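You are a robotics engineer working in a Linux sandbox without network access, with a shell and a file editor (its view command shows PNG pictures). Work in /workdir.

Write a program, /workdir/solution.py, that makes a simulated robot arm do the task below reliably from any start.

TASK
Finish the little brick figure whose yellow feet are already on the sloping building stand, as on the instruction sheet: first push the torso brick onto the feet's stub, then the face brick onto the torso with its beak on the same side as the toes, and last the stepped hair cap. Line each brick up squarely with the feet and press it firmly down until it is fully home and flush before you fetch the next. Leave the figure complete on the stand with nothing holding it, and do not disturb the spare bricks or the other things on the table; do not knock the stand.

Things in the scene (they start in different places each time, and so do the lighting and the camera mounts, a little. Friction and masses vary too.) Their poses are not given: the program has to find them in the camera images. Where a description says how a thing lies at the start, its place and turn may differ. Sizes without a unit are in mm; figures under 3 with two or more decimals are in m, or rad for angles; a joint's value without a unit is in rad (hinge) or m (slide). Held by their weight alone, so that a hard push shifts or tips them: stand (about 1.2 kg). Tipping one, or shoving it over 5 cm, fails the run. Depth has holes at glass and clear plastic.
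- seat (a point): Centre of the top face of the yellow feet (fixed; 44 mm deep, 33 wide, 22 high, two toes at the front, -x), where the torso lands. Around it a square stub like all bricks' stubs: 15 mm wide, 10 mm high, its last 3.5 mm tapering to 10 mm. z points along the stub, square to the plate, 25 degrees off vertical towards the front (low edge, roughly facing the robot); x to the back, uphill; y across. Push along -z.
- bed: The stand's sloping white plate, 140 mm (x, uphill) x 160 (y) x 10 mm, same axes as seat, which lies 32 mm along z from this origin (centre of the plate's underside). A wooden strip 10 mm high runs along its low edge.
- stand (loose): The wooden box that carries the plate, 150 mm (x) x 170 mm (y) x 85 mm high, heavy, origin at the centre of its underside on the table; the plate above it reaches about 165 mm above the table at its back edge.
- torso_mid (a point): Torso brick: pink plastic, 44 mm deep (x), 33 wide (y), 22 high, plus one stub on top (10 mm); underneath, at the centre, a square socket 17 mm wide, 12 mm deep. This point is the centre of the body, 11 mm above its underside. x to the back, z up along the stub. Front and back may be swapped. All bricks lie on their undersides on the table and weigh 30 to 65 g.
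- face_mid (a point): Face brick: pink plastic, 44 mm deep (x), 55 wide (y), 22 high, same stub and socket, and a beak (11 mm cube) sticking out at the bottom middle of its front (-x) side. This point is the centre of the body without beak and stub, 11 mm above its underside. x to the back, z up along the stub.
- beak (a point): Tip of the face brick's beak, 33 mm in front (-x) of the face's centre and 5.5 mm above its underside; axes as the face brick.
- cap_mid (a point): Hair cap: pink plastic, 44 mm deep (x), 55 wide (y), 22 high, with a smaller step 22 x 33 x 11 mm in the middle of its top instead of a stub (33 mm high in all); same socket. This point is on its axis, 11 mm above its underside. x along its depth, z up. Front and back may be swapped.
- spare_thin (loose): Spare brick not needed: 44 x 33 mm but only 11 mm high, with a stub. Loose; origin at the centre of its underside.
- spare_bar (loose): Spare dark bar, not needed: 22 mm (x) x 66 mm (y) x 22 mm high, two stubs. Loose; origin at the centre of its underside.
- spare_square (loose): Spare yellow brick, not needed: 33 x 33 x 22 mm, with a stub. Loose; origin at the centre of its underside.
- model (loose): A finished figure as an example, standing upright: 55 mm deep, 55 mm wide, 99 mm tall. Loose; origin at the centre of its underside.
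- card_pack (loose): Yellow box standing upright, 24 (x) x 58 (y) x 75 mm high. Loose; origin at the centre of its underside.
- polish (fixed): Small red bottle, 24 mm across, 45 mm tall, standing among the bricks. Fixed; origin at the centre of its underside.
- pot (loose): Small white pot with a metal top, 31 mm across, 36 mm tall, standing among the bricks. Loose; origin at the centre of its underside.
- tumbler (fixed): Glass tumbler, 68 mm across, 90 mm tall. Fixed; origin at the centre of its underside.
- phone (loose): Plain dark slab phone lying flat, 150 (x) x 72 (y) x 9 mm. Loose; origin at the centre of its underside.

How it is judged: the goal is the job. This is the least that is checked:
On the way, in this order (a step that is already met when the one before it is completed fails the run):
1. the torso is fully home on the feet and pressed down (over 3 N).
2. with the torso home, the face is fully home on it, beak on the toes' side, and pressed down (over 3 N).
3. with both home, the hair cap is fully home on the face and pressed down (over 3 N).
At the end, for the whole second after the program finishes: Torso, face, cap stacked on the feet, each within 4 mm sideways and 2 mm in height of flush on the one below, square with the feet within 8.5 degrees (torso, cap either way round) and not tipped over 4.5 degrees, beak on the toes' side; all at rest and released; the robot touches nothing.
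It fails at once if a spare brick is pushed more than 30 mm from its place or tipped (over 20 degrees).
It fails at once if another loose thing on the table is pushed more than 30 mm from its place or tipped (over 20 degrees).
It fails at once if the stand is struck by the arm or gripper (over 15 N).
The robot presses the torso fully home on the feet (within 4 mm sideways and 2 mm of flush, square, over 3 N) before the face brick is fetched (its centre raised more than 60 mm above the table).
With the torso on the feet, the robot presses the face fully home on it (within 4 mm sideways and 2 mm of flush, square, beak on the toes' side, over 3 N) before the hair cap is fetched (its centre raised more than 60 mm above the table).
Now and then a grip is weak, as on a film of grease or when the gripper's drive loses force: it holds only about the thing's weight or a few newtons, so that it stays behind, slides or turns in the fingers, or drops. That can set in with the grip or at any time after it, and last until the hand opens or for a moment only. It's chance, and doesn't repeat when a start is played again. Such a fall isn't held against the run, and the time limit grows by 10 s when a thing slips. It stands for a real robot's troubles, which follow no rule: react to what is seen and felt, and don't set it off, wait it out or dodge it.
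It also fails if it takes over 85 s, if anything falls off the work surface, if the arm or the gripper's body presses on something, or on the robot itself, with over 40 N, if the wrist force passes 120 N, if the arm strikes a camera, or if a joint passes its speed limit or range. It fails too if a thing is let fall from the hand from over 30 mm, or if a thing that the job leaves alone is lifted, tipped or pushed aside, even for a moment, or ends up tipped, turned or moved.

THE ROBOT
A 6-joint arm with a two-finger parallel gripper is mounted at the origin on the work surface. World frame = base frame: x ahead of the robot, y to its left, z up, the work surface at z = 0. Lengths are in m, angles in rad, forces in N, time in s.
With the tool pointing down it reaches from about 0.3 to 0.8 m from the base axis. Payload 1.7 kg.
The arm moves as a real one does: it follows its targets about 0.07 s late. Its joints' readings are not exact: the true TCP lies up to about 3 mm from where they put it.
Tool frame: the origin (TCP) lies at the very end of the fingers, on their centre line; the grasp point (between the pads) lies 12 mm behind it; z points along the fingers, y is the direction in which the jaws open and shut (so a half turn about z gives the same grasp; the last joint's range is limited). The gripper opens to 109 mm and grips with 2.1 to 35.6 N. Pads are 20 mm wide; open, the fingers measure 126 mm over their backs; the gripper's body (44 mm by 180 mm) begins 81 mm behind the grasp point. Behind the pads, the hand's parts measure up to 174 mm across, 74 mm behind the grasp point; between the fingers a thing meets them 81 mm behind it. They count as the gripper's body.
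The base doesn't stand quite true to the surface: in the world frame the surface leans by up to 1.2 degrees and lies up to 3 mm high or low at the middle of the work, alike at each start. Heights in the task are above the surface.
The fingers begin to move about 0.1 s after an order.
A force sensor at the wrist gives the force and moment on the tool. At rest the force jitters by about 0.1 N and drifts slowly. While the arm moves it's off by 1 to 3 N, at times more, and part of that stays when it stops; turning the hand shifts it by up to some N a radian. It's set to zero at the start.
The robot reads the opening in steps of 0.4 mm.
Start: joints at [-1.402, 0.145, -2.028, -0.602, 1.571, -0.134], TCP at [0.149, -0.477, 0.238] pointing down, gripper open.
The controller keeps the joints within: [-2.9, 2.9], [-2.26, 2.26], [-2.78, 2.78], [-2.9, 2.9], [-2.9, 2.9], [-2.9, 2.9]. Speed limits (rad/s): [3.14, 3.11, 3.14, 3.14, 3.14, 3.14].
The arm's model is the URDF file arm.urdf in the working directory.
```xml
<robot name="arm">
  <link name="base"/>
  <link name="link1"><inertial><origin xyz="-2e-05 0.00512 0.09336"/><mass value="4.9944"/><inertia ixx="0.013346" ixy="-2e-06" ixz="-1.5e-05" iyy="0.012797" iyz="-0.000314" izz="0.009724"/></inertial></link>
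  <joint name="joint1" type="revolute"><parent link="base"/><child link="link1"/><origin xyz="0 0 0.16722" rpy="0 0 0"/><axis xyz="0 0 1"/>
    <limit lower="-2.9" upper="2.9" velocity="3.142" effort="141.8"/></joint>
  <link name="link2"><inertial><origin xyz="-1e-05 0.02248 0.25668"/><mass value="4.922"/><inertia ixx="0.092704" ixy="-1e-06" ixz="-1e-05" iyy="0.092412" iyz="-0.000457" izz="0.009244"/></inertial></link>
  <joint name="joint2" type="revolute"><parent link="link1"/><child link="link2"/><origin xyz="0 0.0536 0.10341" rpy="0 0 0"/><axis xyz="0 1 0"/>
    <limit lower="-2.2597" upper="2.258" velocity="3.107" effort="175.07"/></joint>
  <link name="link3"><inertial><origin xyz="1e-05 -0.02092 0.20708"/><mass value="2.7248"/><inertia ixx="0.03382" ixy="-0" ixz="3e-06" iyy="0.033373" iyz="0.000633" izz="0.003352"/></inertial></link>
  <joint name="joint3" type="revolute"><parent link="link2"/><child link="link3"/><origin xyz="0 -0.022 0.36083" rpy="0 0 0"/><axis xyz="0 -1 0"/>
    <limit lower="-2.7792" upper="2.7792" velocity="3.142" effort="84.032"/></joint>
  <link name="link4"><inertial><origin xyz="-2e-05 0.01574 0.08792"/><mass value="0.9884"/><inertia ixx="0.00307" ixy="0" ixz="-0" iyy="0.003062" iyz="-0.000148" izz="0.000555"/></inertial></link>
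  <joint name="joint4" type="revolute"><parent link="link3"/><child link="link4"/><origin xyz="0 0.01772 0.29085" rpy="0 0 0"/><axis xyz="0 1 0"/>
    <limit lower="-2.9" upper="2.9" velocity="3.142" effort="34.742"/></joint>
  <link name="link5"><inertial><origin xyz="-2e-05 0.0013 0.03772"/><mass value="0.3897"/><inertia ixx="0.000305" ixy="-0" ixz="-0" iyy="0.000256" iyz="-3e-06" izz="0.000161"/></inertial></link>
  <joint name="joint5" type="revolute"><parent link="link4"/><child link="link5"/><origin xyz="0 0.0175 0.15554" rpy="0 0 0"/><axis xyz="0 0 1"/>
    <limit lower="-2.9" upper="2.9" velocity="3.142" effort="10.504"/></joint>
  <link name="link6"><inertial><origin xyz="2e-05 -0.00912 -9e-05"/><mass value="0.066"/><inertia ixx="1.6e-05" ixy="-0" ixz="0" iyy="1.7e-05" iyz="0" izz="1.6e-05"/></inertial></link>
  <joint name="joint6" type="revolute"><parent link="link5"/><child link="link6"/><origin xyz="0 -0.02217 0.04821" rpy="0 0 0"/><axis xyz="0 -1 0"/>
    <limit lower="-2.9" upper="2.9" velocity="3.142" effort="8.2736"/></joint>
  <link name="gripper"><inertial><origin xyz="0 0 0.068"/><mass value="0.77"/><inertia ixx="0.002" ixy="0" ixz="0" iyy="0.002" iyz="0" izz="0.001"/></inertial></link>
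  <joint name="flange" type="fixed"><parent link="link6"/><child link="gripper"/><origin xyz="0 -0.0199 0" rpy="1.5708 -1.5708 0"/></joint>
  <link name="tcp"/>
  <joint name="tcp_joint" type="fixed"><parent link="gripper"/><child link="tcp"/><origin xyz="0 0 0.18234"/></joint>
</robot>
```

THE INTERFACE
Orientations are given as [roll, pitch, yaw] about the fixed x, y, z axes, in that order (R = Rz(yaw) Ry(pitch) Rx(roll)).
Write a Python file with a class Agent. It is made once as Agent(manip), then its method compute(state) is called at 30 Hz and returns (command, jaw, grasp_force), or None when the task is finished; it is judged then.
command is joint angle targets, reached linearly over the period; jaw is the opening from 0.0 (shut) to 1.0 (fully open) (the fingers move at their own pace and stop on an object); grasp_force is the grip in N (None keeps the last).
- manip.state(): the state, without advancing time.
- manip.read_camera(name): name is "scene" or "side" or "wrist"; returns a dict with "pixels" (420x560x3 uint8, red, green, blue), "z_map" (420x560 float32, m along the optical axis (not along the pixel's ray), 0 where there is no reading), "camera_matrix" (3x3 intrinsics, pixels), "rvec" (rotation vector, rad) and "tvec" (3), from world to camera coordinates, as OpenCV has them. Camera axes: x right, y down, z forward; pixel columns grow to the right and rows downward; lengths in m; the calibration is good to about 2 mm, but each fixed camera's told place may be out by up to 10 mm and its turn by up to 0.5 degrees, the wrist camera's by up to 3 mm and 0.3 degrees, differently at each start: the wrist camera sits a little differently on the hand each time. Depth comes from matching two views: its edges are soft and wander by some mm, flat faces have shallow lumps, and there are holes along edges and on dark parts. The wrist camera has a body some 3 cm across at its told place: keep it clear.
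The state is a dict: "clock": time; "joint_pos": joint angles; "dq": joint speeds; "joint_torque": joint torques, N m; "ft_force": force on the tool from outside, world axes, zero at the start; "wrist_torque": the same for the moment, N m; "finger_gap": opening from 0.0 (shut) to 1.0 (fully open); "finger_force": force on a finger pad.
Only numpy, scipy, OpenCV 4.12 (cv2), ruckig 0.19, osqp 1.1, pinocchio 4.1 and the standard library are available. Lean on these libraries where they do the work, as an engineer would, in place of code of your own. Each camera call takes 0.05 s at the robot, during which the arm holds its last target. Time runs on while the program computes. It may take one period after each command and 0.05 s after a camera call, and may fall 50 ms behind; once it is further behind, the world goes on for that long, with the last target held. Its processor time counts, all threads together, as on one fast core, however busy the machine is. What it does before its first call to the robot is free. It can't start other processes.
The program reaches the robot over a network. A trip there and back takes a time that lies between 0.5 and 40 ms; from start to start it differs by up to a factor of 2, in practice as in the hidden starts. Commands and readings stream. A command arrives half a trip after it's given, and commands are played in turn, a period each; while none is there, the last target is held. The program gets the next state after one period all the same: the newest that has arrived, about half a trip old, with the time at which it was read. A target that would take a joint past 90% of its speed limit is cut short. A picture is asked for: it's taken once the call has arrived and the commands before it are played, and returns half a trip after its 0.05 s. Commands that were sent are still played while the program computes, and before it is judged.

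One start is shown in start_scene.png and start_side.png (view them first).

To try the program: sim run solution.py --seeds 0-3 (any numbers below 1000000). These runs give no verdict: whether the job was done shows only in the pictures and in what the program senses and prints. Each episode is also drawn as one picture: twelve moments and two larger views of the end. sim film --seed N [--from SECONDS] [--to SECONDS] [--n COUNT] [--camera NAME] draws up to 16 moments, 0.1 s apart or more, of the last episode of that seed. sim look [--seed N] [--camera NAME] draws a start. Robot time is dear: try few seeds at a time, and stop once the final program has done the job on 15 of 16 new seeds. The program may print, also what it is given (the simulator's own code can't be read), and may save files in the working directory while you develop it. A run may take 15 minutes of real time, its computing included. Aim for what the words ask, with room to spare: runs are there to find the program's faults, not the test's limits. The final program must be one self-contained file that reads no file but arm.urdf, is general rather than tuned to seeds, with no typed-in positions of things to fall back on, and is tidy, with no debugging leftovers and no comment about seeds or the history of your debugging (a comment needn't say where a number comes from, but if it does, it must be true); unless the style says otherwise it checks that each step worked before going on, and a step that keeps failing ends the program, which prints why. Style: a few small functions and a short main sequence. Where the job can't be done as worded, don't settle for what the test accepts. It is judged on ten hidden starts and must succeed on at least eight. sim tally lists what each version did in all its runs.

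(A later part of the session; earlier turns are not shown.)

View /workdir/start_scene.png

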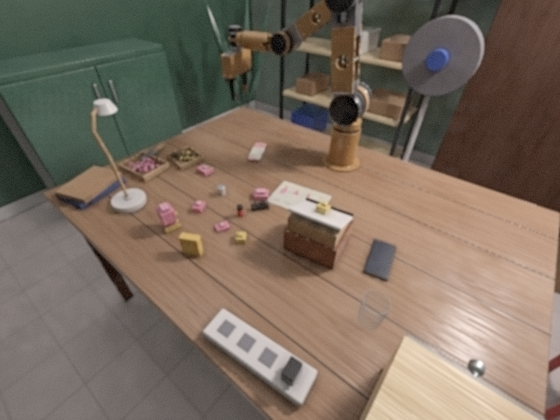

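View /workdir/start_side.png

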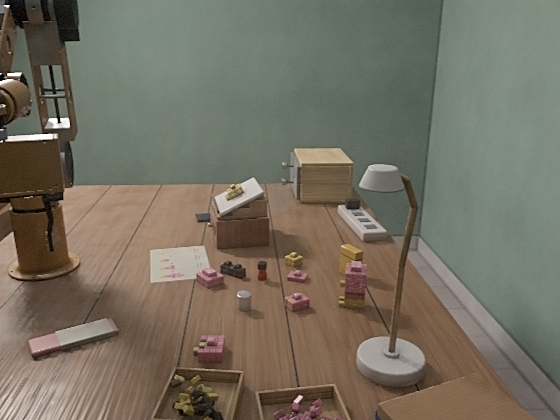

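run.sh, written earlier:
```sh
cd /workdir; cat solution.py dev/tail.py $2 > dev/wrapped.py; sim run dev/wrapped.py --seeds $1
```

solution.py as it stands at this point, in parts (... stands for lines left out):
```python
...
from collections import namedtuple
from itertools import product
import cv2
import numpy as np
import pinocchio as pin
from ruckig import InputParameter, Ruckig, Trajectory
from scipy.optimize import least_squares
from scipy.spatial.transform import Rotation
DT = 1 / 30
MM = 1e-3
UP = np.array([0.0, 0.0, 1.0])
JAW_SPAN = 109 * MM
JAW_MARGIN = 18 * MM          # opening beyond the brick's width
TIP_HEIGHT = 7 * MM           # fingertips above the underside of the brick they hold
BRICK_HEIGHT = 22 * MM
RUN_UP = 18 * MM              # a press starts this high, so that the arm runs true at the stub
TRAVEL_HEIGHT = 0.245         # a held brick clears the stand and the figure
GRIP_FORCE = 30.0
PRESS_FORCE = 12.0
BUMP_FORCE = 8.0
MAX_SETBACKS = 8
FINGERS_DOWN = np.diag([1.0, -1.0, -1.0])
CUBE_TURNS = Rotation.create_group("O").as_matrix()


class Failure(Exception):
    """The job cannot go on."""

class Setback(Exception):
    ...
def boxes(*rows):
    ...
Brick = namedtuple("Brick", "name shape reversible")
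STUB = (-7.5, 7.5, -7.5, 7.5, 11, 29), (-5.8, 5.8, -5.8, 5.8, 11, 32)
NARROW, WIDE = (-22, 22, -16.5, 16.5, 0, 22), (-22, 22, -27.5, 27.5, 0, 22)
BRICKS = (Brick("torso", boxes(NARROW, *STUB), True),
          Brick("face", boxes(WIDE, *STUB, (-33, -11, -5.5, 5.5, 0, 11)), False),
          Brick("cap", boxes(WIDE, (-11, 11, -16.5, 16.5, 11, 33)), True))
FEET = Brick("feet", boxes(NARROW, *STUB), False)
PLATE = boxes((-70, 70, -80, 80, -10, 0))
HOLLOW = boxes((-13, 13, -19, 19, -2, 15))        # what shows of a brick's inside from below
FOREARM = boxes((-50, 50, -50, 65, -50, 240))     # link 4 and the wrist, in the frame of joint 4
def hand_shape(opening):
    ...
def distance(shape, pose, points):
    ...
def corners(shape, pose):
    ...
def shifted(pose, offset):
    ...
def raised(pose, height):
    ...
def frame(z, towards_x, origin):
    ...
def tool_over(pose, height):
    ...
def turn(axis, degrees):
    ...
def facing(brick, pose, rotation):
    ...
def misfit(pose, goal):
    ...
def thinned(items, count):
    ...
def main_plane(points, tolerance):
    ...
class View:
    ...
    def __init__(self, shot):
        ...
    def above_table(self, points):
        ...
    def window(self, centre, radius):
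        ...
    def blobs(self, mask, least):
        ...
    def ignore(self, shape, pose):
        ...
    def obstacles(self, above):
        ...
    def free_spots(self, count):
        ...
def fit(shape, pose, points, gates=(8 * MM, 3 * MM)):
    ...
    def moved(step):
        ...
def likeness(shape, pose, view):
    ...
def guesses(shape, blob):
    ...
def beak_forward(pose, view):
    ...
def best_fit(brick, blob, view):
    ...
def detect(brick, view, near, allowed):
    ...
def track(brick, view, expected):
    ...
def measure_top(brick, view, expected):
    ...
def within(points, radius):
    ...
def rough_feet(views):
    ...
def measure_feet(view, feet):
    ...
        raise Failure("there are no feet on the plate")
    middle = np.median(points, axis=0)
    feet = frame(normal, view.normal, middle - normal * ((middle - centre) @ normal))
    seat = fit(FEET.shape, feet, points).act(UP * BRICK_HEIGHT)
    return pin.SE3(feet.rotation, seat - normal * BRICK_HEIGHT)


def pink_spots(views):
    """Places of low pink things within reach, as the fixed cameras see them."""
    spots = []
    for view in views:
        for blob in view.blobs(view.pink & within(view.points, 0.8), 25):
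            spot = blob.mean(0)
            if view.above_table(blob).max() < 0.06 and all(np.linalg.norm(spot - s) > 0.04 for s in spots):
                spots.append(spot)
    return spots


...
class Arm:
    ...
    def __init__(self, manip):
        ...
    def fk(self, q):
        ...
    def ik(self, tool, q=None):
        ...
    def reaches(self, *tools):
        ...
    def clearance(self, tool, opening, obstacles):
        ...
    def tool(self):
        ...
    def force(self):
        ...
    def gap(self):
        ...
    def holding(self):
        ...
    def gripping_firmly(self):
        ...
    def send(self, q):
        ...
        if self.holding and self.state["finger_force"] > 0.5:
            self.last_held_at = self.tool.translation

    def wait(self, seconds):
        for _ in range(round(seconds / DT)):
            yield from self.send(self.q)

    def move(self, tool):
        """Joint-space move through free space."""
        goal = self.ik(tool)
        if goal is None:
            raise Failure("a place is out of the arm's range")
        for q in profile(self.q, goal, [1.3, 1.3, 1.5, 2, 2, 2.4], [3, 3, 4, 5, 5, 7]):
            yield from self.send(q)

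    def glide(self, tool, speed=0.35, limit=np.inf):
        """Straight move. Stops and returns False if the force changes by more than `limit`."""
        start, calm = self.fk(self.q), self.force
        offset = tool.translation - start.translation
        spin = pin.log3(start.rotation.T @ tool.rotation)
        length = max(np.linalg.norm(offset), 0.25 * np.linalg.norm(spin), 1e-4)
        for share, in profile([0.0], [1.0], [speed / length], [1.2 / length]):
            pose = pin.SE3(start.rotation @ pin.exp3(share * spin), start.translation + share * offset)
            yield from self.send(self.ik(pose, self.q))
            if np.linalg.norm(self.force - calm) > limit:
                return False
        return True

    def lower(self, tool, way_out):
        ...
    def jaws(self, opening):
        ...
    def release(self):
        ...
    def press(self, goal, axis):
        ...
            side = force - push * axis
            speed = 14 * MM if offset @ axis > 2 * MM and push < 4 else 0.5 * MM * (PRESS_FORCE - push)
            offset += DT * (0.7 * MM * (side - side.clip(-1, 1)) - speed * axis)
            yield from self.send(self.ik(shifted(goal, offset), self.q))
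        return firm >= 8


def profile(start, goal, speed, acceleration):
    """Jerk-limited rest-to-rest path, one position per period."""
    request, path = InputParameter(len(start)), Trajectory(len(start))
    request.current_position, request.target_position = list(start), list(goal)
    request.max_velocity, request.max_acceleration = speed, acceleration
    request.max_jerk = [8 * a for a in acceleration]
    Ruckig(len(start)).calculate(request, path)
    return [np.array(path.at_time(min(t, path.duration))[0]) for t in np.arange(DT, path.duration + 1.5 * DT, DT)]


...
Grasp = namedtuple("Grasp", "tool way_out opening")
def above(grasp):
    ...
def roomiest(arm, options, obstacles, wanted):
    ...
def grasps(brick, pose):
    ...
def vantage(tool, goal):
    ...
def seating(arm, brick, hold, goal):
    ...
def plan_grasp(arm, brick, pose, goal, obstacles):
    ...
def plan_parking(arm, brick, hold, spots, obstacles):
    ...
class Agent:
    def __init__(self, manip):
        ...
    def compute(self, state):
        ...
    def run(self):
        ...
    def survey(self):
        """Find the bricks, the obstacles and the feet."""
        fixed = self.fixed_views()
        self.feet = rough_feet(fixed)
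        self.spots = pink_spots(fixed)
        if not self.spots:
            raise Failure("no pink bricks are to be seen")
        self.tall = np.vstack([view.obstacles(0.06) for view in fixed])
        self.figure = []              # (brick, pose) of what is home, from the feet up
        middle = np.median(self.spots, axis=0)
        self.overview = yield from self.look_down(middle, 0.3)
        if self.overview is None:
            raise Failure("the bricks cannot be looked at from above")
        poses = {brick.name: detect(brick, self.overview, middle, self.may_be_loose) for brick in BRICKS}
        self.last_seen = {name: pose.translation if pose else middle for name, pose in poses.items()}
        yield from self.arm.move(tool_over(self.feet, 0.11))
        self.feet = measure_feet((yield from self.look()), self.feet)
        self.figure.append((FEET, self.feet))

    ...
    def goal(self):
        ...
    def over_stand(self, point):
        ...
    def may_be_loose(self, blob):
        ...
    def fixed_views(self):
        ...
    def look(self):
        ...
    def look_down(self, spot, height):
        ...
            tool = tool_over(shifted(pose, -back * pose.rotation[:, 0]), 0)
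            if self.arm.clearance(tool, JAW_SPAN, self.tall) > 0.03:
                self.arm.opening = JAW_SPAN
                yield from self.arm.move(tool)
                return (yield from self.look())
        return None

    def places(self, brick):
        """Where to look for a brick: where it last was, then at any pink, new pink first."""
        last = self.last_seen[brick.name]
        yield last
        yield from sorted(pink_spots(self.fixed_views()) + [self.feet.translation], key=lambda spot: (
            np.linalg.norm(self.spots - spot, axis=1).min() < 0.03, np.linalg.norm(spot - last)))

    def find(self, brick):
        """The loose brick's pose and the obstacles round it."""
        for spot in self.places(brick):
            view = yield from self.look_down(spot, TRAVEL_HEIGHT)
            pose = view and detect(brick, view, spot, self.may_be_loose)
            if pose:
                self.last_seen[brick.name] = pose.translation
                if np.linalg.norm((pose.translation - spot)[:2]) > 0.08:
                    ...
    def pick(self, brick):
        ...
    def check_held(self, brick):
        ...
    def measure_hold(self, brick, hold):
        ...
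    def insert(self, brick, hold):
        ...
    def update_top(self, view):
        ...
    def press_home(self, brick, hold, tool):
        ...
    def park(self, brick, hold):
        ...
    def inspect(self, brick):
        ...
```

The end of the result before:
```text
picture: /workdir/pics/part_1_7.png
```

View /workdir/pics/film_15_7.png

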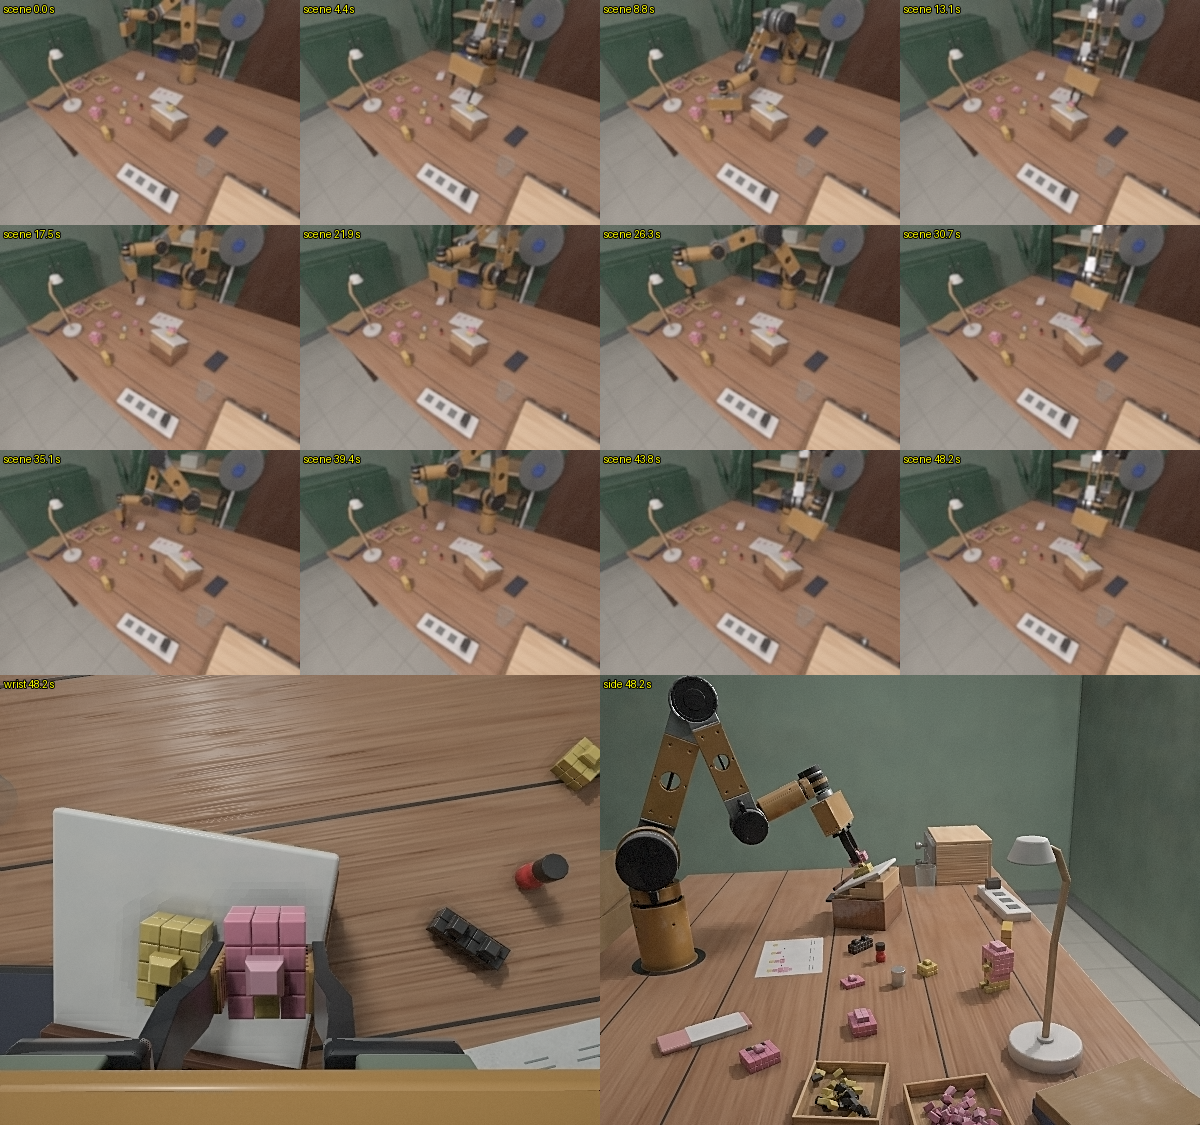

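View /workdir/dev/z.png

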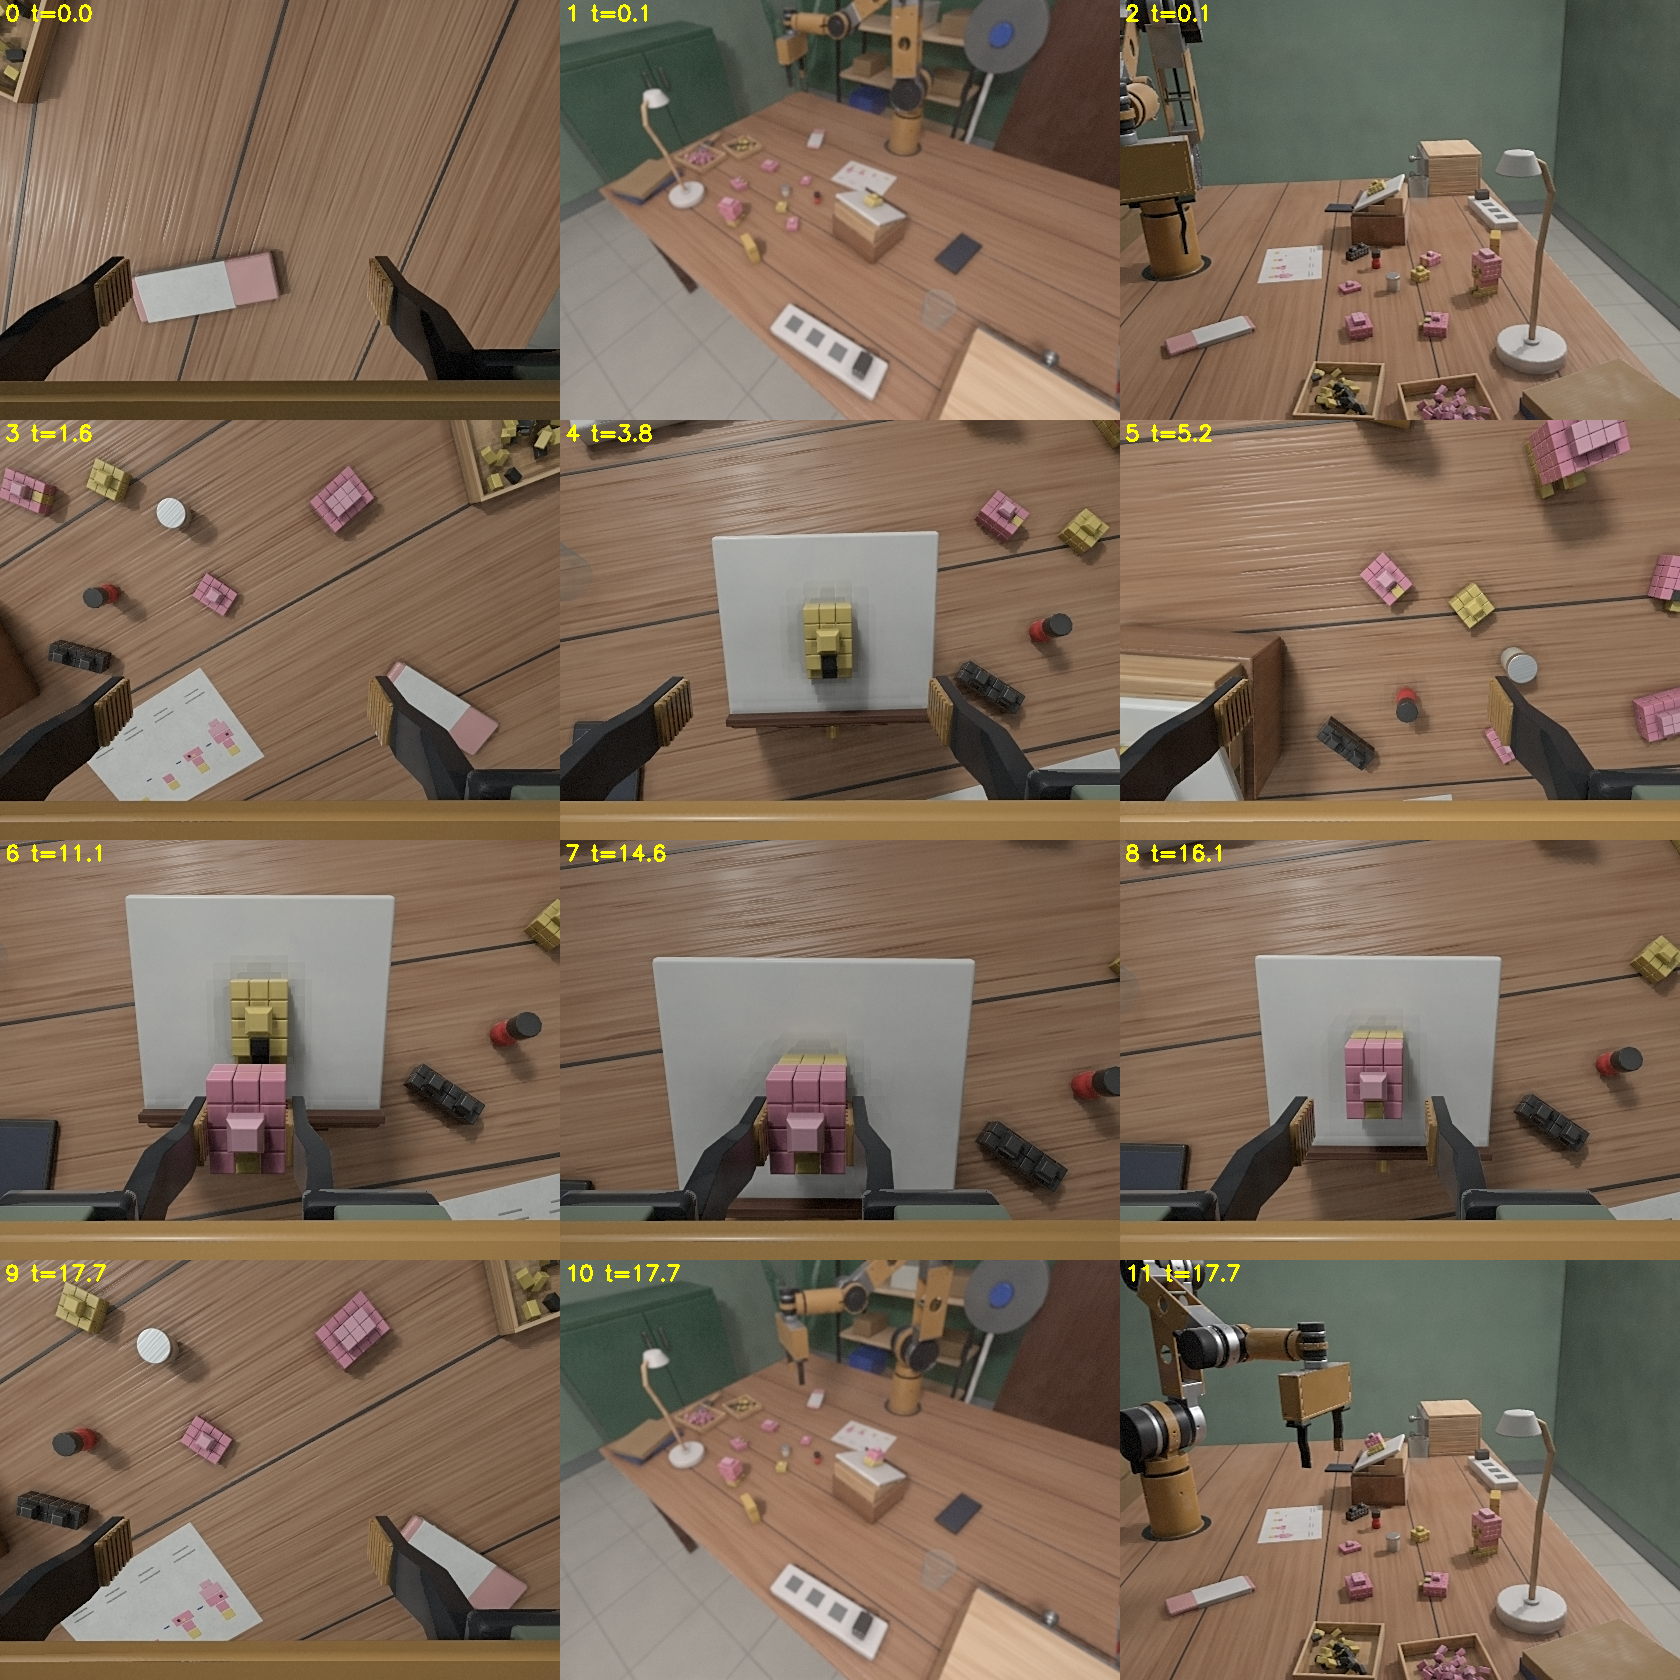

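```bash
cd /workdir; sim film --seed 7 --from 29.2 --to 31 --n 12 --camera side; python3 - <<'E'
import sys,pickle; sys.path.insert(0,'.')
from solution import *
np.set_printoptions(precision=2, suppress=True,linewidth=150)
L=pickle.load(open('dev/data/r_530_163.pkl','rb'))
m=pin.buildModelFromUrdf('arm.urdf'); d=m.createData(); f=m.getFrameId('tcp')
for s,c in L['st'][::3]:
    if 29<s['clock']<31.2:
        pin.framesForwardKinematics(m,d,s['joint_pos']); print(round(s['clock'],1),d.oMf[f].translation*1e3,'j4',d.oMi[4].translation*1e3,s['ft_force'],s['joint_torque'][0].round(1))
E
```

View /workdir/pics/part_2_7.png

```text
picture: /workdir/pics/part_2_7.png
29.0 [ 619.57 -367.25  161.51] j4 [ 445.38 -260.91  386.16] [-0.51 -1.08  0.48] -1.1
29.1 [ 619.81 -367.42  196.14] j4 [ 445.52 -261.01  420.69] [-1.5   1.13  0.65] -0.4
29.2 [ 620.62 -368.    226.65] j4 [ 445.51 -261.    450.27] [-0.87  0.67 -0.74] 0.0
29.3 [ 621.08 -368.33  244.82] j4 [ 445.48 -260.98  467.9 ] [-0.84  0.37  1.16] 0.2
29.4 [ 620.55 -367.96  248.81] j4 [ 445.66 -261.12  472.68] [-0.22  0.46  0.3 ] 2.0
29.5 [ 619.86 -367.54  248.05] j4 [ 445.67 -261.12  472.66] [-0.26  0.18 -0.75] 7.7
29.6 [ 620.3  -364.86  247.63] j4 [ 446.49 -257.53  471.92] [-2.08 -1.9  -1.7 ] 20.5
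29.7 [ 629.43 -347.58  253.94] j4 [ 447.62 -238.83  470.84] [-1.09 -2.7  -0.75] 24.8
29.8 [ 646.73 -308.6   261.23] j4 [ 449.37 -202.69  465.3 ] [-1.31 -0.85 -0.38] 23.9
29.9 [ 660.99 -245.89  254.38] j4 [ 448.27 -152.19  448.49] [ 1.48 -0.73  0.69] 15.2
30.0 [ 661.14 -170.9   234.6 ] j4 [437.79 -96.12 424.65] [ 2.86  2.61 -1.06] 7.0
30.1 [648.76 -98.46 215.75] j4 [416.82 -43.57 401.96] [-1.21 -0.49 -3.6 ] 7.2
30.2 [625.97 -31.13 200.6 ] j4 [386.76   3.28 382.15] [1.63 2.55 0.57] 7.7
30.3 [593.39  30.37 188.08] j4 [348.77  43.41 364.86] [ 0.12 -0.86  0.38] 7.7
30.4 [552.59  84.65 178.58] j4 [304.52  75.55 350.4 ] [-0.89  2.63 -0.24] 6.4
30.5 [513.87 126.31 180.18] j4 [260.45  97.72 341.18] [ 4.05 -7.55 -0.15] 5.9
30.6 [481.59 158.24 187.63] j4 [224.51 109.86 337.6 ] [ 0.12  2.45 -0.53] -7.1
30.7 [464.23 173.02 201.05] j4 [202.59 114.5  338.63] [-2.77  0.93  0.63] -6.9
30.8 [459.4  176.26 209.76] j4 [194.95 115.47 340.49] [-1.16 -0.14  0.93] -2.2
30.9 [459.69 175.97 210.98] j4 [194.67 115.43 340.62] [-0.7   0.1  -0.95] -3.8
31.0 [459.91 175.99 211.45] j4 [194.68 115.44 340.62] [-0.68  0.26 -0.86] -5.1
31.1 [459.64 175.9  211.34] j4 [194.41 115.35 340.51] [-0.67  0.1  -0.57] -6.1
```

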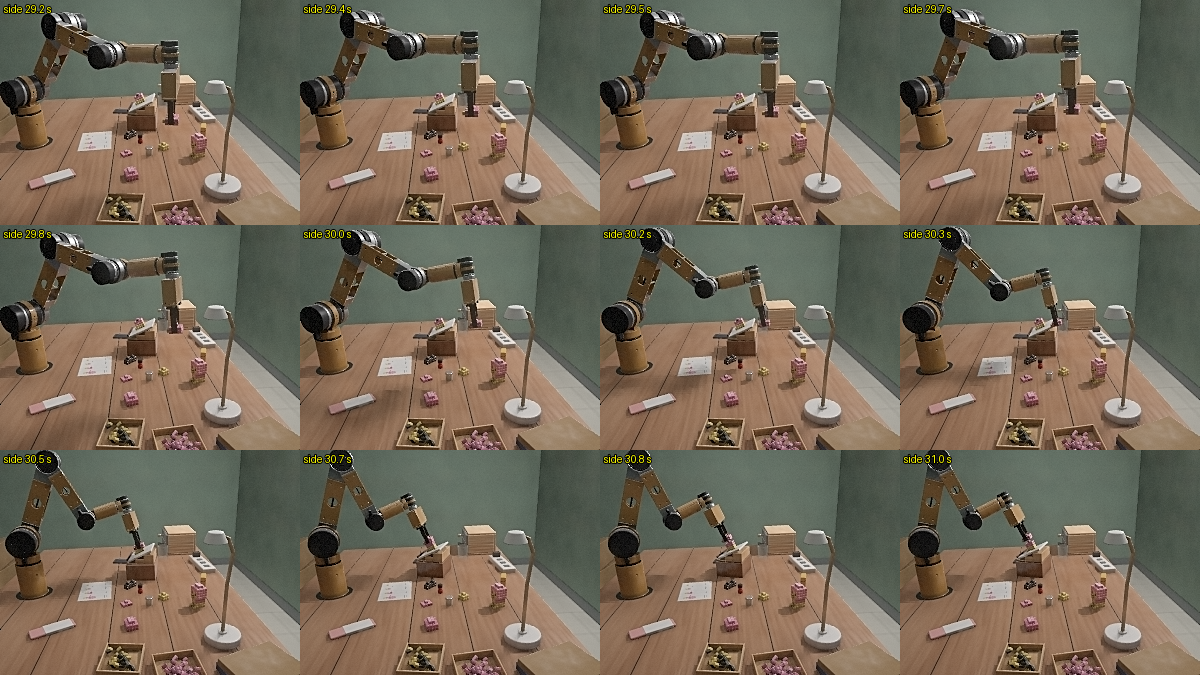

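```bash
cd /workdir; python3 - <<'E'
exec(open('dev/ed.py').read())
between("    def move(self","    def glide(",'''    def move(self, tool):
        """Rise to travel height, cross over in a straight line and come down to the pose."""
        start, end = (shifted(pose, UP * max(0, TRAVEL_HEIGHT - pose.translation[2]))
                      for pose in (self.fk(self.q), tool))
        yield from self.glide(start)
        first, last = self.q, self.ik(end)
        if last is None:
            raise Failure("a place is out of the arm's range")
        offset = end.translation - start.translation
        for share in profile(max(np.linalg.norm(offset), (abs(last - first) * JOINT_ARMS).max()), 0.6, 1.5):
            turned = self.fk(first + share * (last - first)).rotation    # turns the way the wrist's range allows
            yield from self.send(self.ik(pin.SE3(turned, start.translation + share * offset), self.q))
        yield from self.glide(tool)

''')
rep('''        length = max(np.linalg.norm(offset), 0.25 * np.linalg.norm(spin), 1e-4)
        for share, in profile([0.0], [1.0], [speed / length], [1.2 / length]):
''','''        for share in profile(max(np.linalg.norm(offset), 0.25 * np.linalg.norm(spin)), speed, 1.2):
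''')
between("def profile(","# ------",'''def profile(length, speed, acceleration):
    """Shares of a jerk-limited rest-to-rest move that are done after each period."""
    if length < 0.1 * MM:
        return []
    request, path = InputParameter(1), Trajectory(1)
    request.current_position, request.target_position = [0.0], [length]
    request.max_velocity, request.max_acceleration, request.max_jerk = [speed], [acceleration], [8 * acceleration]
    Ruckig(1).calculate(request, path)
    return [path.at_time(min(t, path.duration))[0][0] / length for t in np.arange(DT, path.duration + DT, DT)]


''')
rep("FINGERS_DOWN =","JOINT_ARMS = np.array([0.45, 0.45, 0.45, 0.35, 0.3, 0.27])    # path length that a radian counts for\nFINGERS_DOWN =")
rep('''"""Places of low pink things within reach, as the fixed cameras see them."""''','''"""Places of pink things as high as a brick and within reach, as the fixed cameras see them."""''')
rep('''            spot = blob.mean(0)
            if view.above_table(blob).max() < 0.06 and all''','''            spot, height = blob.mean(0), np.percentile(view.above_table(blob), 80)
            if 0.017 < height < 0.065 and all''')
rep('''        self.tall = np.vstack([view.obstacles(0.06) for view in fixed])
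''','''        self.tall = tall_obstacles(fixed)
''')
rep('''def pink_spots(''','''def tall_obstacles(views):
    """Tall things as the fixed cameras see them; those at the hand's height with a margin."""
    points = np.vstack([view.obstacles(0.06) for view in views])
    high = points[points[:, 2] > 0.22]
    return np.vstack([points, *(high + [x, y, 0] for x, y in product((-0.012, 0.012), repeat=2))])


def pink_spots(''')
rep('''        middle = np.median(self.spots, axis=0)
        self.overview = yield from self.look_down(middle, 0.3)''','''        middle = (np.min(self.spots, axis=0) + np.max(self.spots, axis=0)) / 2
        self.overview = yield from self.look_down(middle, 0.33)''')
rep('''        self.last_seen = {name: pose.translation if pose else middle for name, pose in poses.items()}
''','''        self.last_seen = {name: pose.translation for name, pose in poses.items() if pose}
''')
between("    def places(","    def find(",'''    def places(self, brick):
        """Where to look for a brick: where it last was, then at pink that is not accounted for."""
        if brick.name in self.last_seen:
            yield self.last_seen[brick.name]
        known = np.array([self.feet.translation, *self.last_seen.values()])
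        yield from sorted(pink_spots(self.fixed_views()), key=lambda spot: (
            np.linalg.norm(self.spots - spot, axis=1).min() < 0.03, -np.linalg.norm(known - spot, axis=1).min()))
        yield self.feet.translation

''')
save()
E
python3 - <<'E'
import sys,pickle,glob; sys.path.insert(0,'/workdir')
from solution import *
np.set_printoptions(precision=3, suppress=True,linewidth=170)
for f in sorted(glob.glob('/workdir/dev/data/r_*')):
    L=pickle.load(open(f,'rb')); S=[s for s in L['shots'] if s['name']!='wrist'][:2]
    print(f[-11:],np.array(pink_spots([View(s) for s in S]))[:,:2].ravel())
st=L['st']; i=next(i for i,(s,c) in enumerate(st) if c and c[1]==0)
print([(round(s['finger_gap']*109,1),round(s['finger_force'])) for s,c in st[i:i+20]])
E
bash dev/run.sh 7-10
```

```text
530_163.pkl [ 0.464 -0.346  0.644 -0.05   0.615 -0.357]
614_196.pkl [ 0.576 -0.016  0.432 -0.046  0.494 -0.103]
624_226.pkl [ 0.62  -0.221  0.607 -0.082  0.57   0.034]
646_178.pkl [ 0.566 -0.223  0.485 -0.134  0.47  -0.059]
663_267.pkl [ 0.433 -0.087  0.468 -0.334  0.579  0.019]
684_214.pkl [ 0.624  0.022  0.468 -0.174  0.402 -0.268]
703_144.pkl [ 0.453  0.086  0.686 -0.046  0.559 -0.085]
704_125.pkl [ 0.69  -0.068  0.478 -0.111  0.478 -0.237]
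[(50.9, 0), (50.9, 0), (50.9, 0), (50.9, 0), (49.7, 0), (46.5, 0), (42.6, 0), (37.8, 0), (33.0, 22), (33.0, 30), (33.0, 30), (33.0, 30), (33.0, 30), (33.0, 30), (33.0, 30), (33.0, 30), (33.0, 30), (33.0, 30), (33.0, 30), (33.0, 30)]
seed 7: ran (47.04 s, 1.51 s of it while the program computed)
  peaks (forces smoothed over 0.04 s; joint_speed as a share of its limit): {'wrist_N': 10.63, 'joint_speed': 0.61}
  printed:
      6.4 grasp torso at [645.7 -57.5   4.3] [  -0.7   -1.3 -142.4] hold [ -0.  -0. 180.] room 44
      13.0 track torso ('[ 0.8 -1.   1.6] [ 0.5  0.5 -0.2]', 0.9)
           top feet [-0.2 -0.  -0.1] [ 0.1 -0.1  0.1]
      13.7 press True 2.5s end [ 1.   0.4 -0.1] F [-1.9 -0.7 11.2] max [ 2.8  1.2 11.3] xy@10 [-0.6  0.7] grip 30
      16.5 track torso ('[0.1 0.1 0. ] [-0.1 -0.4 -0.1]', 0.95)
      17.9 track torso ('[-0.7  0.8  0. ] [ 0.2  0.3 -0.3]', 0.97)
      20.2 grasp face at [ 617.5 -365.9    6. ] [ -0.2   0.6 -13.5] hold [0. 0. 0.] room 71
      26.7 track face ('[0.5 1.  2.1] [-0.1 -0.2  0.6]', 0.94)
           top torso [-0.1  0.2 -0.1] [ 0.3 -0.  -0.8]
      27.4 press True 2.4s end [ 1.2  0.5 -0.1] F [-2.4 -1.5 12. ] max [ 2.6  1.5 12. ] xy@10 [-0.5  0.7] grip 30
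      30.1 track face ('[-0.1 -0.  -0. ] [-0.1  0.1 -0.2]', 0.97)
      31.6 track face ('[-0.8  0.7  0.1] [-0.1  0.2 -0.3]', 0.97)
      33.7 grasp cap at [ 467.4 -356.6    8.4] [   0.3   -0.5 -167.5] hold [   0.    0. -180.] room 84
      40.3 track cap ('[ 1.6 -1.3  1.3] [ 0.1 -0.3  0.8]', 0.94)
           top face [-0.2  0.  -0. ] [ 0.2 -0.2 -0.4]
      41.0 press True 2.8s end [ 1.3  0.5 -0.2] F [-3.2 -1.2 11.7] max [ 3.9  1.6 12.1] xy@10 [-0.3  0.7] grip 30
      44.1 track cap ('[-0.   0.3  0. ] [ 0.   0.1 -0.2]', 0.99)
      45.6 track cap ('[-0.6  1.1 -0.1] [-0.1 -0.   0.1]', 0.98)
    The figure is complete.
      built torso [-1.1  0.9 21.8] [ 0.5  0.2 -1.1]
      built face [-2.1  1.5 43.8] [ 0.1  0.  -0.6]
      built cap [-2.7  2.6 65.7] [-0.1 -0.   0.1]
      log 530_163
seed 8: ran (46.38 s, 1.29 s of it while the program computed)
  peaks (forces smoothed over 0.04 s; joint_speed as a share of its limit): {'wrist_N': 10.66, 'joint_speed': 0.58}
  printed:
      6.7 grasp torso at [ 510.2 -370.8    7. ] [  0.2  -0.6 148.3] hold [   0.    0. -180.] room 80
      13.2 track torso ('[-0.7 -1.2  2.4] [0.2 0.2 0.8]', 0.98)
           top feet [-0.5 -0.   0.1] [-0.   0.   0.2]
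      13.9 press True 2.4s end [ 1.4  0.3 -0. ] F [-2.  -0.9 10.5] max [ 2.7  1.  10.5] xy@10 [-0.3  0. ] grip 30
      16.6 track torso ('[ 0.2 -0.   0. ] [ 0.1 -0.3 -1. ]', 0.94)
      18.1 track torso ('[-0.3  0.6 -0.1] [0.1 0.3 0.4]', 0.98)
      20.0 grasp face at [582.9  36.8   3.9] [ -0.1   0.8 -23.3] hold [ 0.  0. -0.] room 22
      26.3 track face ('[1.  1.4 2.1] [-0.2 -0.4  0.3]', 0.95)
           top torso [ 0.1 -0.6 -0. ] [-0.2 -0.1 -0.1]
      27.0 press True 2.6s end [ 1.7  0.2 -0.4] F [-0.8 -0.6 11.3] max [ 1.5  0.9 11.3] xy@10 [-0.3  0.1] grip 30
      29.9 track face ('[-0.1 -0.2 -0. ] [ 0.   0.4 -0.1]', 0.97)
      31.4 track face ('[-0.1  0.3 -0.5] [ 0.   0.1 -0.4]', 0.97)
      33.5 grasp cap at [ 406.  -219.5    7.9] [   0.4   -0.4 -166.7] hold [  0.   0. 180.] room 72
      39.9 track cap ('[ 1.9 -1.2 -2.5] [ 0.2 -1.4 -0.1]', 0.96)
           top face [-0.1 -0.6  0.1] [0.1 0.  0.8]
      40.6 press True 2.6s end [ 1.6  0.2 -0.3] F [-1.4  0.  10.7] max [ 2.2  1.4 10.8] xy@10 [-0.   0.2] grip 30
      43.5 track cap ('[-0.  -0.3  0. ] [-0.  -0.1 -0.3]', 0.96)
      45.0 track cap ('[-0.6  0.7 -0.3] [-0.2  0.   0.1]', 0.99)
    The figure is complete.
      built torso [-0.7 -0.1 21.9] [-0.   0.2  0.3]
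      built face [-0.8 -0.3 43.5] [0.1 0.1 0.4]
      built cap [-1.3  0.3 65.2] [-0.2  0.   0.1]
      log 515_225
seed 9: ran (46.79 s, 1.38 s of it while the program computed)
  peaks (forces smoothed over 0.04 s; joint_speed as a share of its limit): {'wrist_N': 10.44, 'joint_speed': 0.59}
  printed:
      6.5 grasp torso at [611.3  56.2   4.1] [  -1.6   -0.6 -131.5] hold [  0.  -0. 180.] room 49
      12.9 track torso ('[0.6 1.4 1.5] [1.2 0.4 0.2]', 0.91)
           top feet [-0.5 -0.1  0.2] [0.1 0.1 0. ]
      13.6 press True 2.8s end [ 1.7  0.2 -0.7] F [-1.4 -1.2 11. ] max [ 2.3  1.4 11.1] xy@10 [-0.6 -0. ] grip 30
      16.7 track torso ('[ 0.1  0.2 -0. ] [-0.3 -0.5 -0.2]', 0.98)
      18.2 track torso ('[ 0.3  0.7 -0.7] [-0.  -0.1  0.3]', 0.96)
      20.4 grasp face at [ 450.8 -258.     8. ] [ -0.2  -0.  -35.8] hold [ 0.  0. -0.] room 57
      26.6 track face ('[-0.7 -1.5  1.3] [-0.3  0.1 -0.4]', 0.93)
           top torso [-0.1 -0.4  0.3] [0.2 0.2 0.7]
      27.3 press True 2.8s end [ 1.9  0.3 -0.8] F [-1.2 -0.5 11.1] max [ 2.5  0.8 11.1] xy@10 [-0.4 -0. ] grip 30
      30.5 track face ('[-0.1  0.2  0. ] [ 0.   0.4 -0.3]', 0.97)
      32.0 track face ('[ 0.2  0.9 -0.8] [ 0.1 -0.   0.3]', 0.94)
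      33.9 grasp cap at [ 540.9 -111.7    5.9] [  -0.2   -0.3 -154.4] hold [   0.    0. -180.] room 16
      40.1 track cap ('[0.5 1.4 1.3] [ 0.2  0.2 -0. ]', 0.94)
           top face [-0.2 -0.3  0.2] [-0.1  0.3 -0.4]
      40.8 press True 2.8s end [ 1.5  0.2 -0.4] F [-1.6 -0.6 11.1] max [ 2.6  0.9 11.7] xy@10 [-0.4 -0. ] grip 30
      43.9 track cap ('[ 0.2 -0.3  0. ] [ 0.1 -0.3 -0. ]', 0.98)
      45.4 track cap ('[-0.7  0.7 -0.3] [-0.  -0.   0.3]', 0.94)
    The figure is complete.
      built torso [-0.2  0.2 21.8] [0.2 0.1 1. ]
      built face [-0.2  0.7 43.3] [ 0.   0.2 -0.1]
      built cap [-0.8  1.4 65. ] [-0.  -0.   0.3]
      log 648_258
seed 10: ran (47.4 s, 1.25 s of it while the program computed)
  peaks (forces smoothed over 0.04 s; joint_speed as a share of its limit): {'wrist_N': 10.68, 'joint_speed': 0.71}
  printed:
      6.6 grasp torso at [ 497.4 -130.2    4.5] [  -0.    -0.3 -146.6] hold [   0.    0. -180.] room 9
      13.1 track torso ('[ 4.3 -1.9  1.3] [-0.4 -0.5  0.3]', 0.87)
           top feet [-0.1 -0.3  0.1] [ 0.3 -0.1  0.4]
      13.9 press True 2.6s end [ 1.6  0.7 -0.3] F [-0.9 -0.5 11.2] max [ 1.5  1.8 11.2] xy@10 [-0.4  0. ] grip 30
      16.8 track torso ('[-0.  0.  0.] [ 0.2 -0.1 -0.2]', 0.96)
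      18.3 track torso ('[ 0.   1.7 -0.4] [0.3 0.3 0.2]', 0.93)
      20.6 grasp face at [ 594.1 -323.4    3.9] [ -0.4   0.4 -30.6] hold [ 0. -0.  0.] room 34
      27.1 track face ('[1.2 1.7 1.7] [ 0.1  0.  -0.3]', 0.98)
           top torso [-0.2 -0.4  0. ] [-0.1 -0.2  0.2]
      27.8 press True 2.7s end [ 1.5  0.6 -0.3] F [-1.3 -0.7 10.5] max [ 2.1  1.7 10.5] xy@10 [-0.6  0.8] grip 30
      30.8 track face ('[-0.1  0.2 -0. ] [ 0.1  0.2 -0.1]', 0.98)
      32.3 track face ('[-0.1  1.4 -0.3] [ 0. -0. -0.]', 0.97)
      34.3 grasp cap at [ 620.9 -185.9    2.7] [   0.1   -0.1 -154.6] hold [   0.    0. -180.] room 16
      40.7 track cap ('[ 4.1 -2.7  1.5] [-0.  -0.1 -0.2]', 0.94)
           top face [-0.4 -0.1  0. ] [ 0.1  0.1 -0.9]
      41.5 press True 2.8s end [ 1.6  0.6 -0.2] F [-1.1 -1.  11.4] max [ 1.8  1.8 11.6] xy@10 [-0.6  0.8] grip 30
      44.5 track cap ('[0.1 0.1 0. ] [-0.1 -0.2  0.2]', 0.97)
      46.0 track cap ('[-0.4  1.1 -0.1] [-0.1  0.  -0. ]', 0.96)
    The figure is complete.
      built torso [-0.3  0.8 21.7] [0.1 0.1 0.4]
      built face [-0.7  2.1 43.4] [ 0.1  0.1 -0.9]
      built cap [-1.   3.2 65.3] [-0.1  0.  -0. ]
      log 587_222
seed 7 drawn, picture: /workdir/pics/film_19_7.png
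seed 8 drawn, picture: /workdir/pics/film_19_8.png
seed 9 drawn, picture: /workdir/pics/film_19_9.png
seed 10 drawn, picture: /workdir/pics/film_19_10.png
4 run
```

```bash
cd /workdir; mk(){ cat > dev/inj_$1.py <<E
_I = dict(t=None)
def _inject(s, st, c):
    a = s.arm
    if _I['t'] is None and a.holding and len(s.figure) == $2 and np.linalg.norm((a.tool.translation - s.feet.translation)[:2]) < $3 and a.tool.translation[2] < $4:
        _I['t'] = st['clock']; print('  INJECT drop', st['clock'])
    if _I['t'] is not None and st['clock'] < _I['t'] + 0.15: return c[0], 0.7, c[2]
    return c
E
}; mk a 2 0.25 1; mk b 1 0.09 0.2; mk c 3 0.12 1; bash dev/run.sh 11 dev/inj_a.py; bash dev/run.sh 12 dev/inj_b.py; bash dev/run.sh 13 dev/inj_c.py
```

```text
seed 11: ran (77.06 s, 1.97 s of it while the program computed)
  peaks (forces smoothed over 0.04 s; joint_speed as a share of its limit): {'wrist_N': 16.11, 'joint_speed': 0.75}
  printed:
      6.5 grasp torso at [ 519.4 -117.4    5.7] [  1.3  -0.4 118.4] hold [  0.   0. 180.] room 23
      13.1 track torso ('[ 2.   1.2 -3.1] [ 0.2 -2.7  0.6]', 0.97)
           top feet [-0.2 -0.2 -0.3] [ 0.   0.2 -0.3]
      13.8 press True 2.7s end [ 1.3  0.9 -0.6] F [-0.7 -1.9 10.2] max [ 1.3  2.5 10.4] xy@10 [-0.3  0.4] grip 30
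      16.8 track torso ('[ 0.2 -0.  -0. ] [-0.  -0.3 -0.1]', 0.97)
      18.3 track torso ('[-0.3  1.4 -0.3] [-0.   0.2 -0.1]', 0.97)
      20.6 grasp face at [ 425.4 -302.2    8. ] [-0.5  0.8 -9. ] hold [ 0. -0.  0.] room 37
      INJECT drop 25.8167
      27.2 track face None
    27.2 s, face: it slipped out of the fingers.
      30.7 grasp face at [238.5 123.7   9.2] [ -1.   -0.5 -97.5] hold [ -0.  45. 180.] room 109
    35.2 s, face: it slipped out of the fingers.
      36.5 grasp face at [232.3 123.9   9.3] [ -0.7  -0.3 -98. ] hold [  0.  45. 180.] room 115
      41.1 park ('[ 374.9 -141.6    7.4] [-0.  -0.  69.3]', '[ 377.9 -133.7   21.4] [-180.    45.  -110.7]', 53)
      44.5 press True 1.6s end [-0.3  1.   2.1] F [-0.2 -2.8 16.4] max [ 0.6  3.5 16.8] xy@10 [0. 0.] grip 30
    47.7 s, face: it could not be seated with this grip, so it is back on the table.
      49.0 grasp face at [ 371.2 -143.1    8.2] [ 0.4  0.8 68.3] hold [ -0.   0. 180.] room 73
      56.7 track face ('[ 5.3  0.9 -1.1] [ 0.  -0.3 -0.3]', 0.98)
           top torso [8.2 2.5 0.2] [ 0.5 -0.7  0.3]
      57.4 press True 2.7s end [-1.4 -0.9 -0.7] F [-0.2  1.  11.2] max [ 1.8  2.3 11.3] xy@10 [0.9 0.1] grip 30
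      60.5 track face ('[0.1 0.1 0. ] [0.1 0.2 0. ]', 0.97)
      62.0 track face ('[-0.3  1.3 -0.4] [ 0.3  0.1 -0.4]', 0.93)
      64.2 grasp cap at [ 556.8 -225.8    5.4] [   0.4   -1.1 -163.6] hold [ -0.  -0. 180.] room 20
      70.7 track cap ('[-0.4  0.6  1. ] [0.2 0.7 0. ]', 0.93)
           top face [-8.3 -3.   0. ] [-0.4 -0.   0.8]
      71.4 press True 2.4s end [ 1.2  0.9 -0.3] F [-1.  -1.1 11.1] max [ 1.2  1.2 11.1] xy@10 [-0.8  0.9] grip 30
      74.1 track cap ('[-0.  0.  0.] [ 0.  -0.3 -0. ]', 0.98)
      75.6 track cap ('[-0.6  0.9 -0.1] [-0.1 -0.1  0.2]', 0.97)
    The figure is complete.
      built torso [ 7.7  3.7 21.5] [ 0.5 -0.4  0.2]
      built face [-1.1  1.9 43.2] [-0.1  0.1  0.4]
      built cap [-1.7  2.8 65.1] [-0.1 -0.1  0.2]
      log 534_260
seed 11 drawn, picture: /workdir/pics/film_20_11.png
1 run
seed 12: ran (89.82 s, 2.47 s of it while the program computed)
  peaks (forces smoothed over 0.04 s; joint_speed as a share of its limit): {'wrist_N': 11.71, 'joint_speed': 0.74}
  printed:
      6.5 grasp torso at [702.5 -67.6   4. ] [ -0.   -1.1 152.9] hold [ -0.   0. 180.] room 33
      INJECT drop 12.45
      12.9 track torso None
           top feet [-0.  -0.1  0.1] [0.7 0.2 0.1]
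      12.9 park ('[ 493.3 -407.     9.6] [ 0.  -0.  50.5]', '[ 493.3 -407.    16.6] [-180.     0.  -129.5]', 56)
    15.1 s, torso: it slipped out of the fingers.
      18.4 grasp torso at [391.2 121.2  38. ] [-178.4  -30.4   49.9] hold [-180.  -45.   -0.] room 17
      22.9 park ('[ 500.3 -398.5   31.6] [-84.5 -90.  135. ]', '[ 495.2 -404.7   23.2] [-180.   -45.  -129.5]', 41)
      26.4 press True 3.1s end [ 0.4  1.7 -2.4] F [-0.7 -1.  11.4] max [ 0.8  1.5 11.5] xy@10 [0.2 0. ] grip 30
    31.1 s, torso: it could not be seated with this grip, so it is back on the table.
      33.8 grasp torso at [ 503.1 -398.6   30.8] [ 39.5 -88.3  10.9] hold [ -0. -45. 180.] room 26
      38.5 park ('[ 493.3 -407.    14.2] [-0.  -0.  50.5]', '[ 488.2 -413.1   16.7] [-180.   -45.  -129.5]', 44)
      41.5 press False 2.2s end [ 0.   0.  -2.9] F [-0.5 -0.3  0.2] max [1.  0.8 1. ] xy@10 [0. 0.] grip 30
    45.3 s, torso: it could not be seated with this grip, so it is back on the table.
      47.0 grasp torso at [ 495.7 -405.4    9. ] [  -0.2    0.  -128.4] hold [-0. -0.  0.] room 59
      54.1 track torso ('[1.9 0.4 1.9] [ 0.3 -0.4  0.7]', 0.98)
           top feet [-0.1  0.   0. ] [-0.4  0.   0.3]
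      54.8 press False 2.3s end [ 0.   0.  -2.9] F [-0.2  1.5  1.2] max [0.9 1.6 1.4] xy@10 [-0.6  0.5] grip 4
      57.4 track torso ('[-0.8 -0.2  3.6] [-0.3  0.1 -1. ]', 0.99)
    58.0 s, torso: not pressed home, gripping anew.
      58.9 press True 0.8s end [ 0.1  0.3 -0.1] F [-0.7 -2.6 12. ] max [ 1.6  2.7 12.2] xy@10 [0. 0.] grip 30
      60.1 track torso ('[-1.4 -0.1 -1. ] [-0.2  0.4 -0.6]', 0.97)
      61.5 track torso ('[-0.7  0.4 -0. ] [-0.   0.3 -0.7]', 0.97)
      63.8 grasp face at [ 377.8 -388.4   10.6] [-0.1  0.4 -3.5] hold [-0. -0.  0.] room 50
      70.5 track face ('[-1.3  0.2  1.8] [-0.2  0.  -0.2]', 1.0)
           top torso [-0.1  0.   0. ] [ 0.4 -0.1  1.1]
      71.2 press True 2.7s end [ 1.7  0.6 -0.4] F [-0.4 -1.3 11.1] max [ 1.5  1.5 11.1] xy@10 [-0.6  0.5] grip 30
      74.2 track face ('[-0.1 -0.3  0. ] [-0.   0.6 -0. ]', 0.97)
      75.7 track face ('[-0.2  1.4 -0.4] [-0.1  0.1 -0.4]', 0.92)
      77.4 grasp cap at [483.7 -35.3   7.2] [  0.2  -0.7 164. ] hold [ -0.  -0. 180.] room 33
      83.2 track cap ('[-1.  -0.6  1.6] [-0.1  0.4 -0.1]', 0.96)
           top face [-0.2 -0.1  0. ] [ 0.1 -0.1  1.1]
      84.0 press True 2.6s end [ 1.4  0.4 -0.2] F [-1.2 -1.1 11.3] max [ 2.5  1.3 12. ] xy@10 [-0.6  0.5] grip 30
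      86.9 track cap ('[ 0. -0.  0.] [ 0.  -0.1  0.3]', 0.94)
      88.4 track cap ('[-0.7  0.9 -0.1] [-0.2 -0.1  0.3]', 0.98)
    The figure is complete.
      built torso [-0.8  0.3 22.1] [0.4 0.1 0.4]
      built face [-1.2  1.4 43.7] [ 0.1 -0.   0.7]
      built cap [-1.9  2.2 65.7] [-0.2 -0.1  0.3]
      log 640_136
seed 12 drawn, picture: /workdir/pics/film_21_12.png
1 run
seed 13: ran (55.63 s, 1.63 s of it while the program computed)
  peaks (forces smoothed over 0.04 s; joint_speed as a share of its limit): {'wrist_N': 10.49, 'joint_speed': 0.73}
  printed:
      6.8 grasp torso at [ 556.2 -248.9    7. ] [  1.    0.1 117.8] hold [  0.   0. 180.] room 31
      13.3 track torso ('[1.3 1.3 1.8] [-0.9  0.2 -0.1]', 0.91)
           top feet [-0.5 -0.1  0.1] [ 0.1  0.2 -0. ]
      14.0 press True 2.7s end [ 1.2  0.5 -0.3] F [-2.1 -1.9 10.3] max [ 2.6  2.  10.3] xy@10 [-0.6  0.3] grip 30
      17.0 track torso ('[-0.1  0.1  0. ] [ 0.1 -0.2 -0.5]', 0.97)
      18.5 track torso ('[-0.5  1.  -0.3] [ 0.2 -0.  -0.2]', 0.93)
      20.7 grasp face at [ 439.6 -238.8    8.7] [-0.1  0.7 43.8] hold [ 0. -0.  0.] room 50
      27.5 track face ('[-0.3 -1.4  1.3] [-0.  -0.3 -0.1]', 0.98)
           top torso [ 0.1 -0.2  0.1] [-0.2  0.1  0.1]
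      28.2 press True 2.5s end [ 1.2  0.5 -0.2] F [-2.2 -0.5 10.7] max [ 2.3  1.2 10.7] xy@10 [-0.7  0.7] grip 30
      31.0 track face ('[-0.  0. -0.] [ 0.   0.3 -0.1]', 0.98)
      32.5 track face ('[-1.   0.6 -0.1] [ 0.1  0.2 -0.2]', 0.94)
      34.2 grasp cap at [452.2  92.4   7.2] [  0.4  -0.6 179.9] hold [ -0.  -0. 180.] room 57
      INJECT drop 38.9417
      39.9 track cap None
    39.9 s, cap: it slipped out of the fingers.
      43.2 grasp cap at [299.1 329.1   8.7] [  -0.3   -0.5 -146.1] hold [ -0.  -0. 180.] room 72
      49.1 track cap ('[0.6 1.2 1.1] [-0.3  0.3 -0.3]', 0.95)
           top face [0.1 0.1 0.1] [-0.  -0.1  0.5]
      49.8 press True 2.5s end [ 1.2  0.5 -0.2] F [-3.2 -1.1  9. ] max [3.2 1.1 9.2] xy@10 [-0.3 -0.1] grip 30
      52.7 track cap ('[ 0.   0.2 -0. ] [ 0.1 -0.2  0.2]', 0.98)
      54.2 track cap ('[-0.9  1.2 -0.1] [ 0.3  0.1 -0.1]', 0.93)
    The figure is complete.
      built torso [-0.8  0.6 22. ] [ 0.   0.1 -0.1]
      built face [-1.8  1.4 44. ] [0.  0.1 0.3]
      built cap [-2.6  2.6 65.8] [ 0.3  0.1 -0.1]
      log 642_196
seed 13 drawn, picture: /workdir/pics/film_22_13.png
1 run
```

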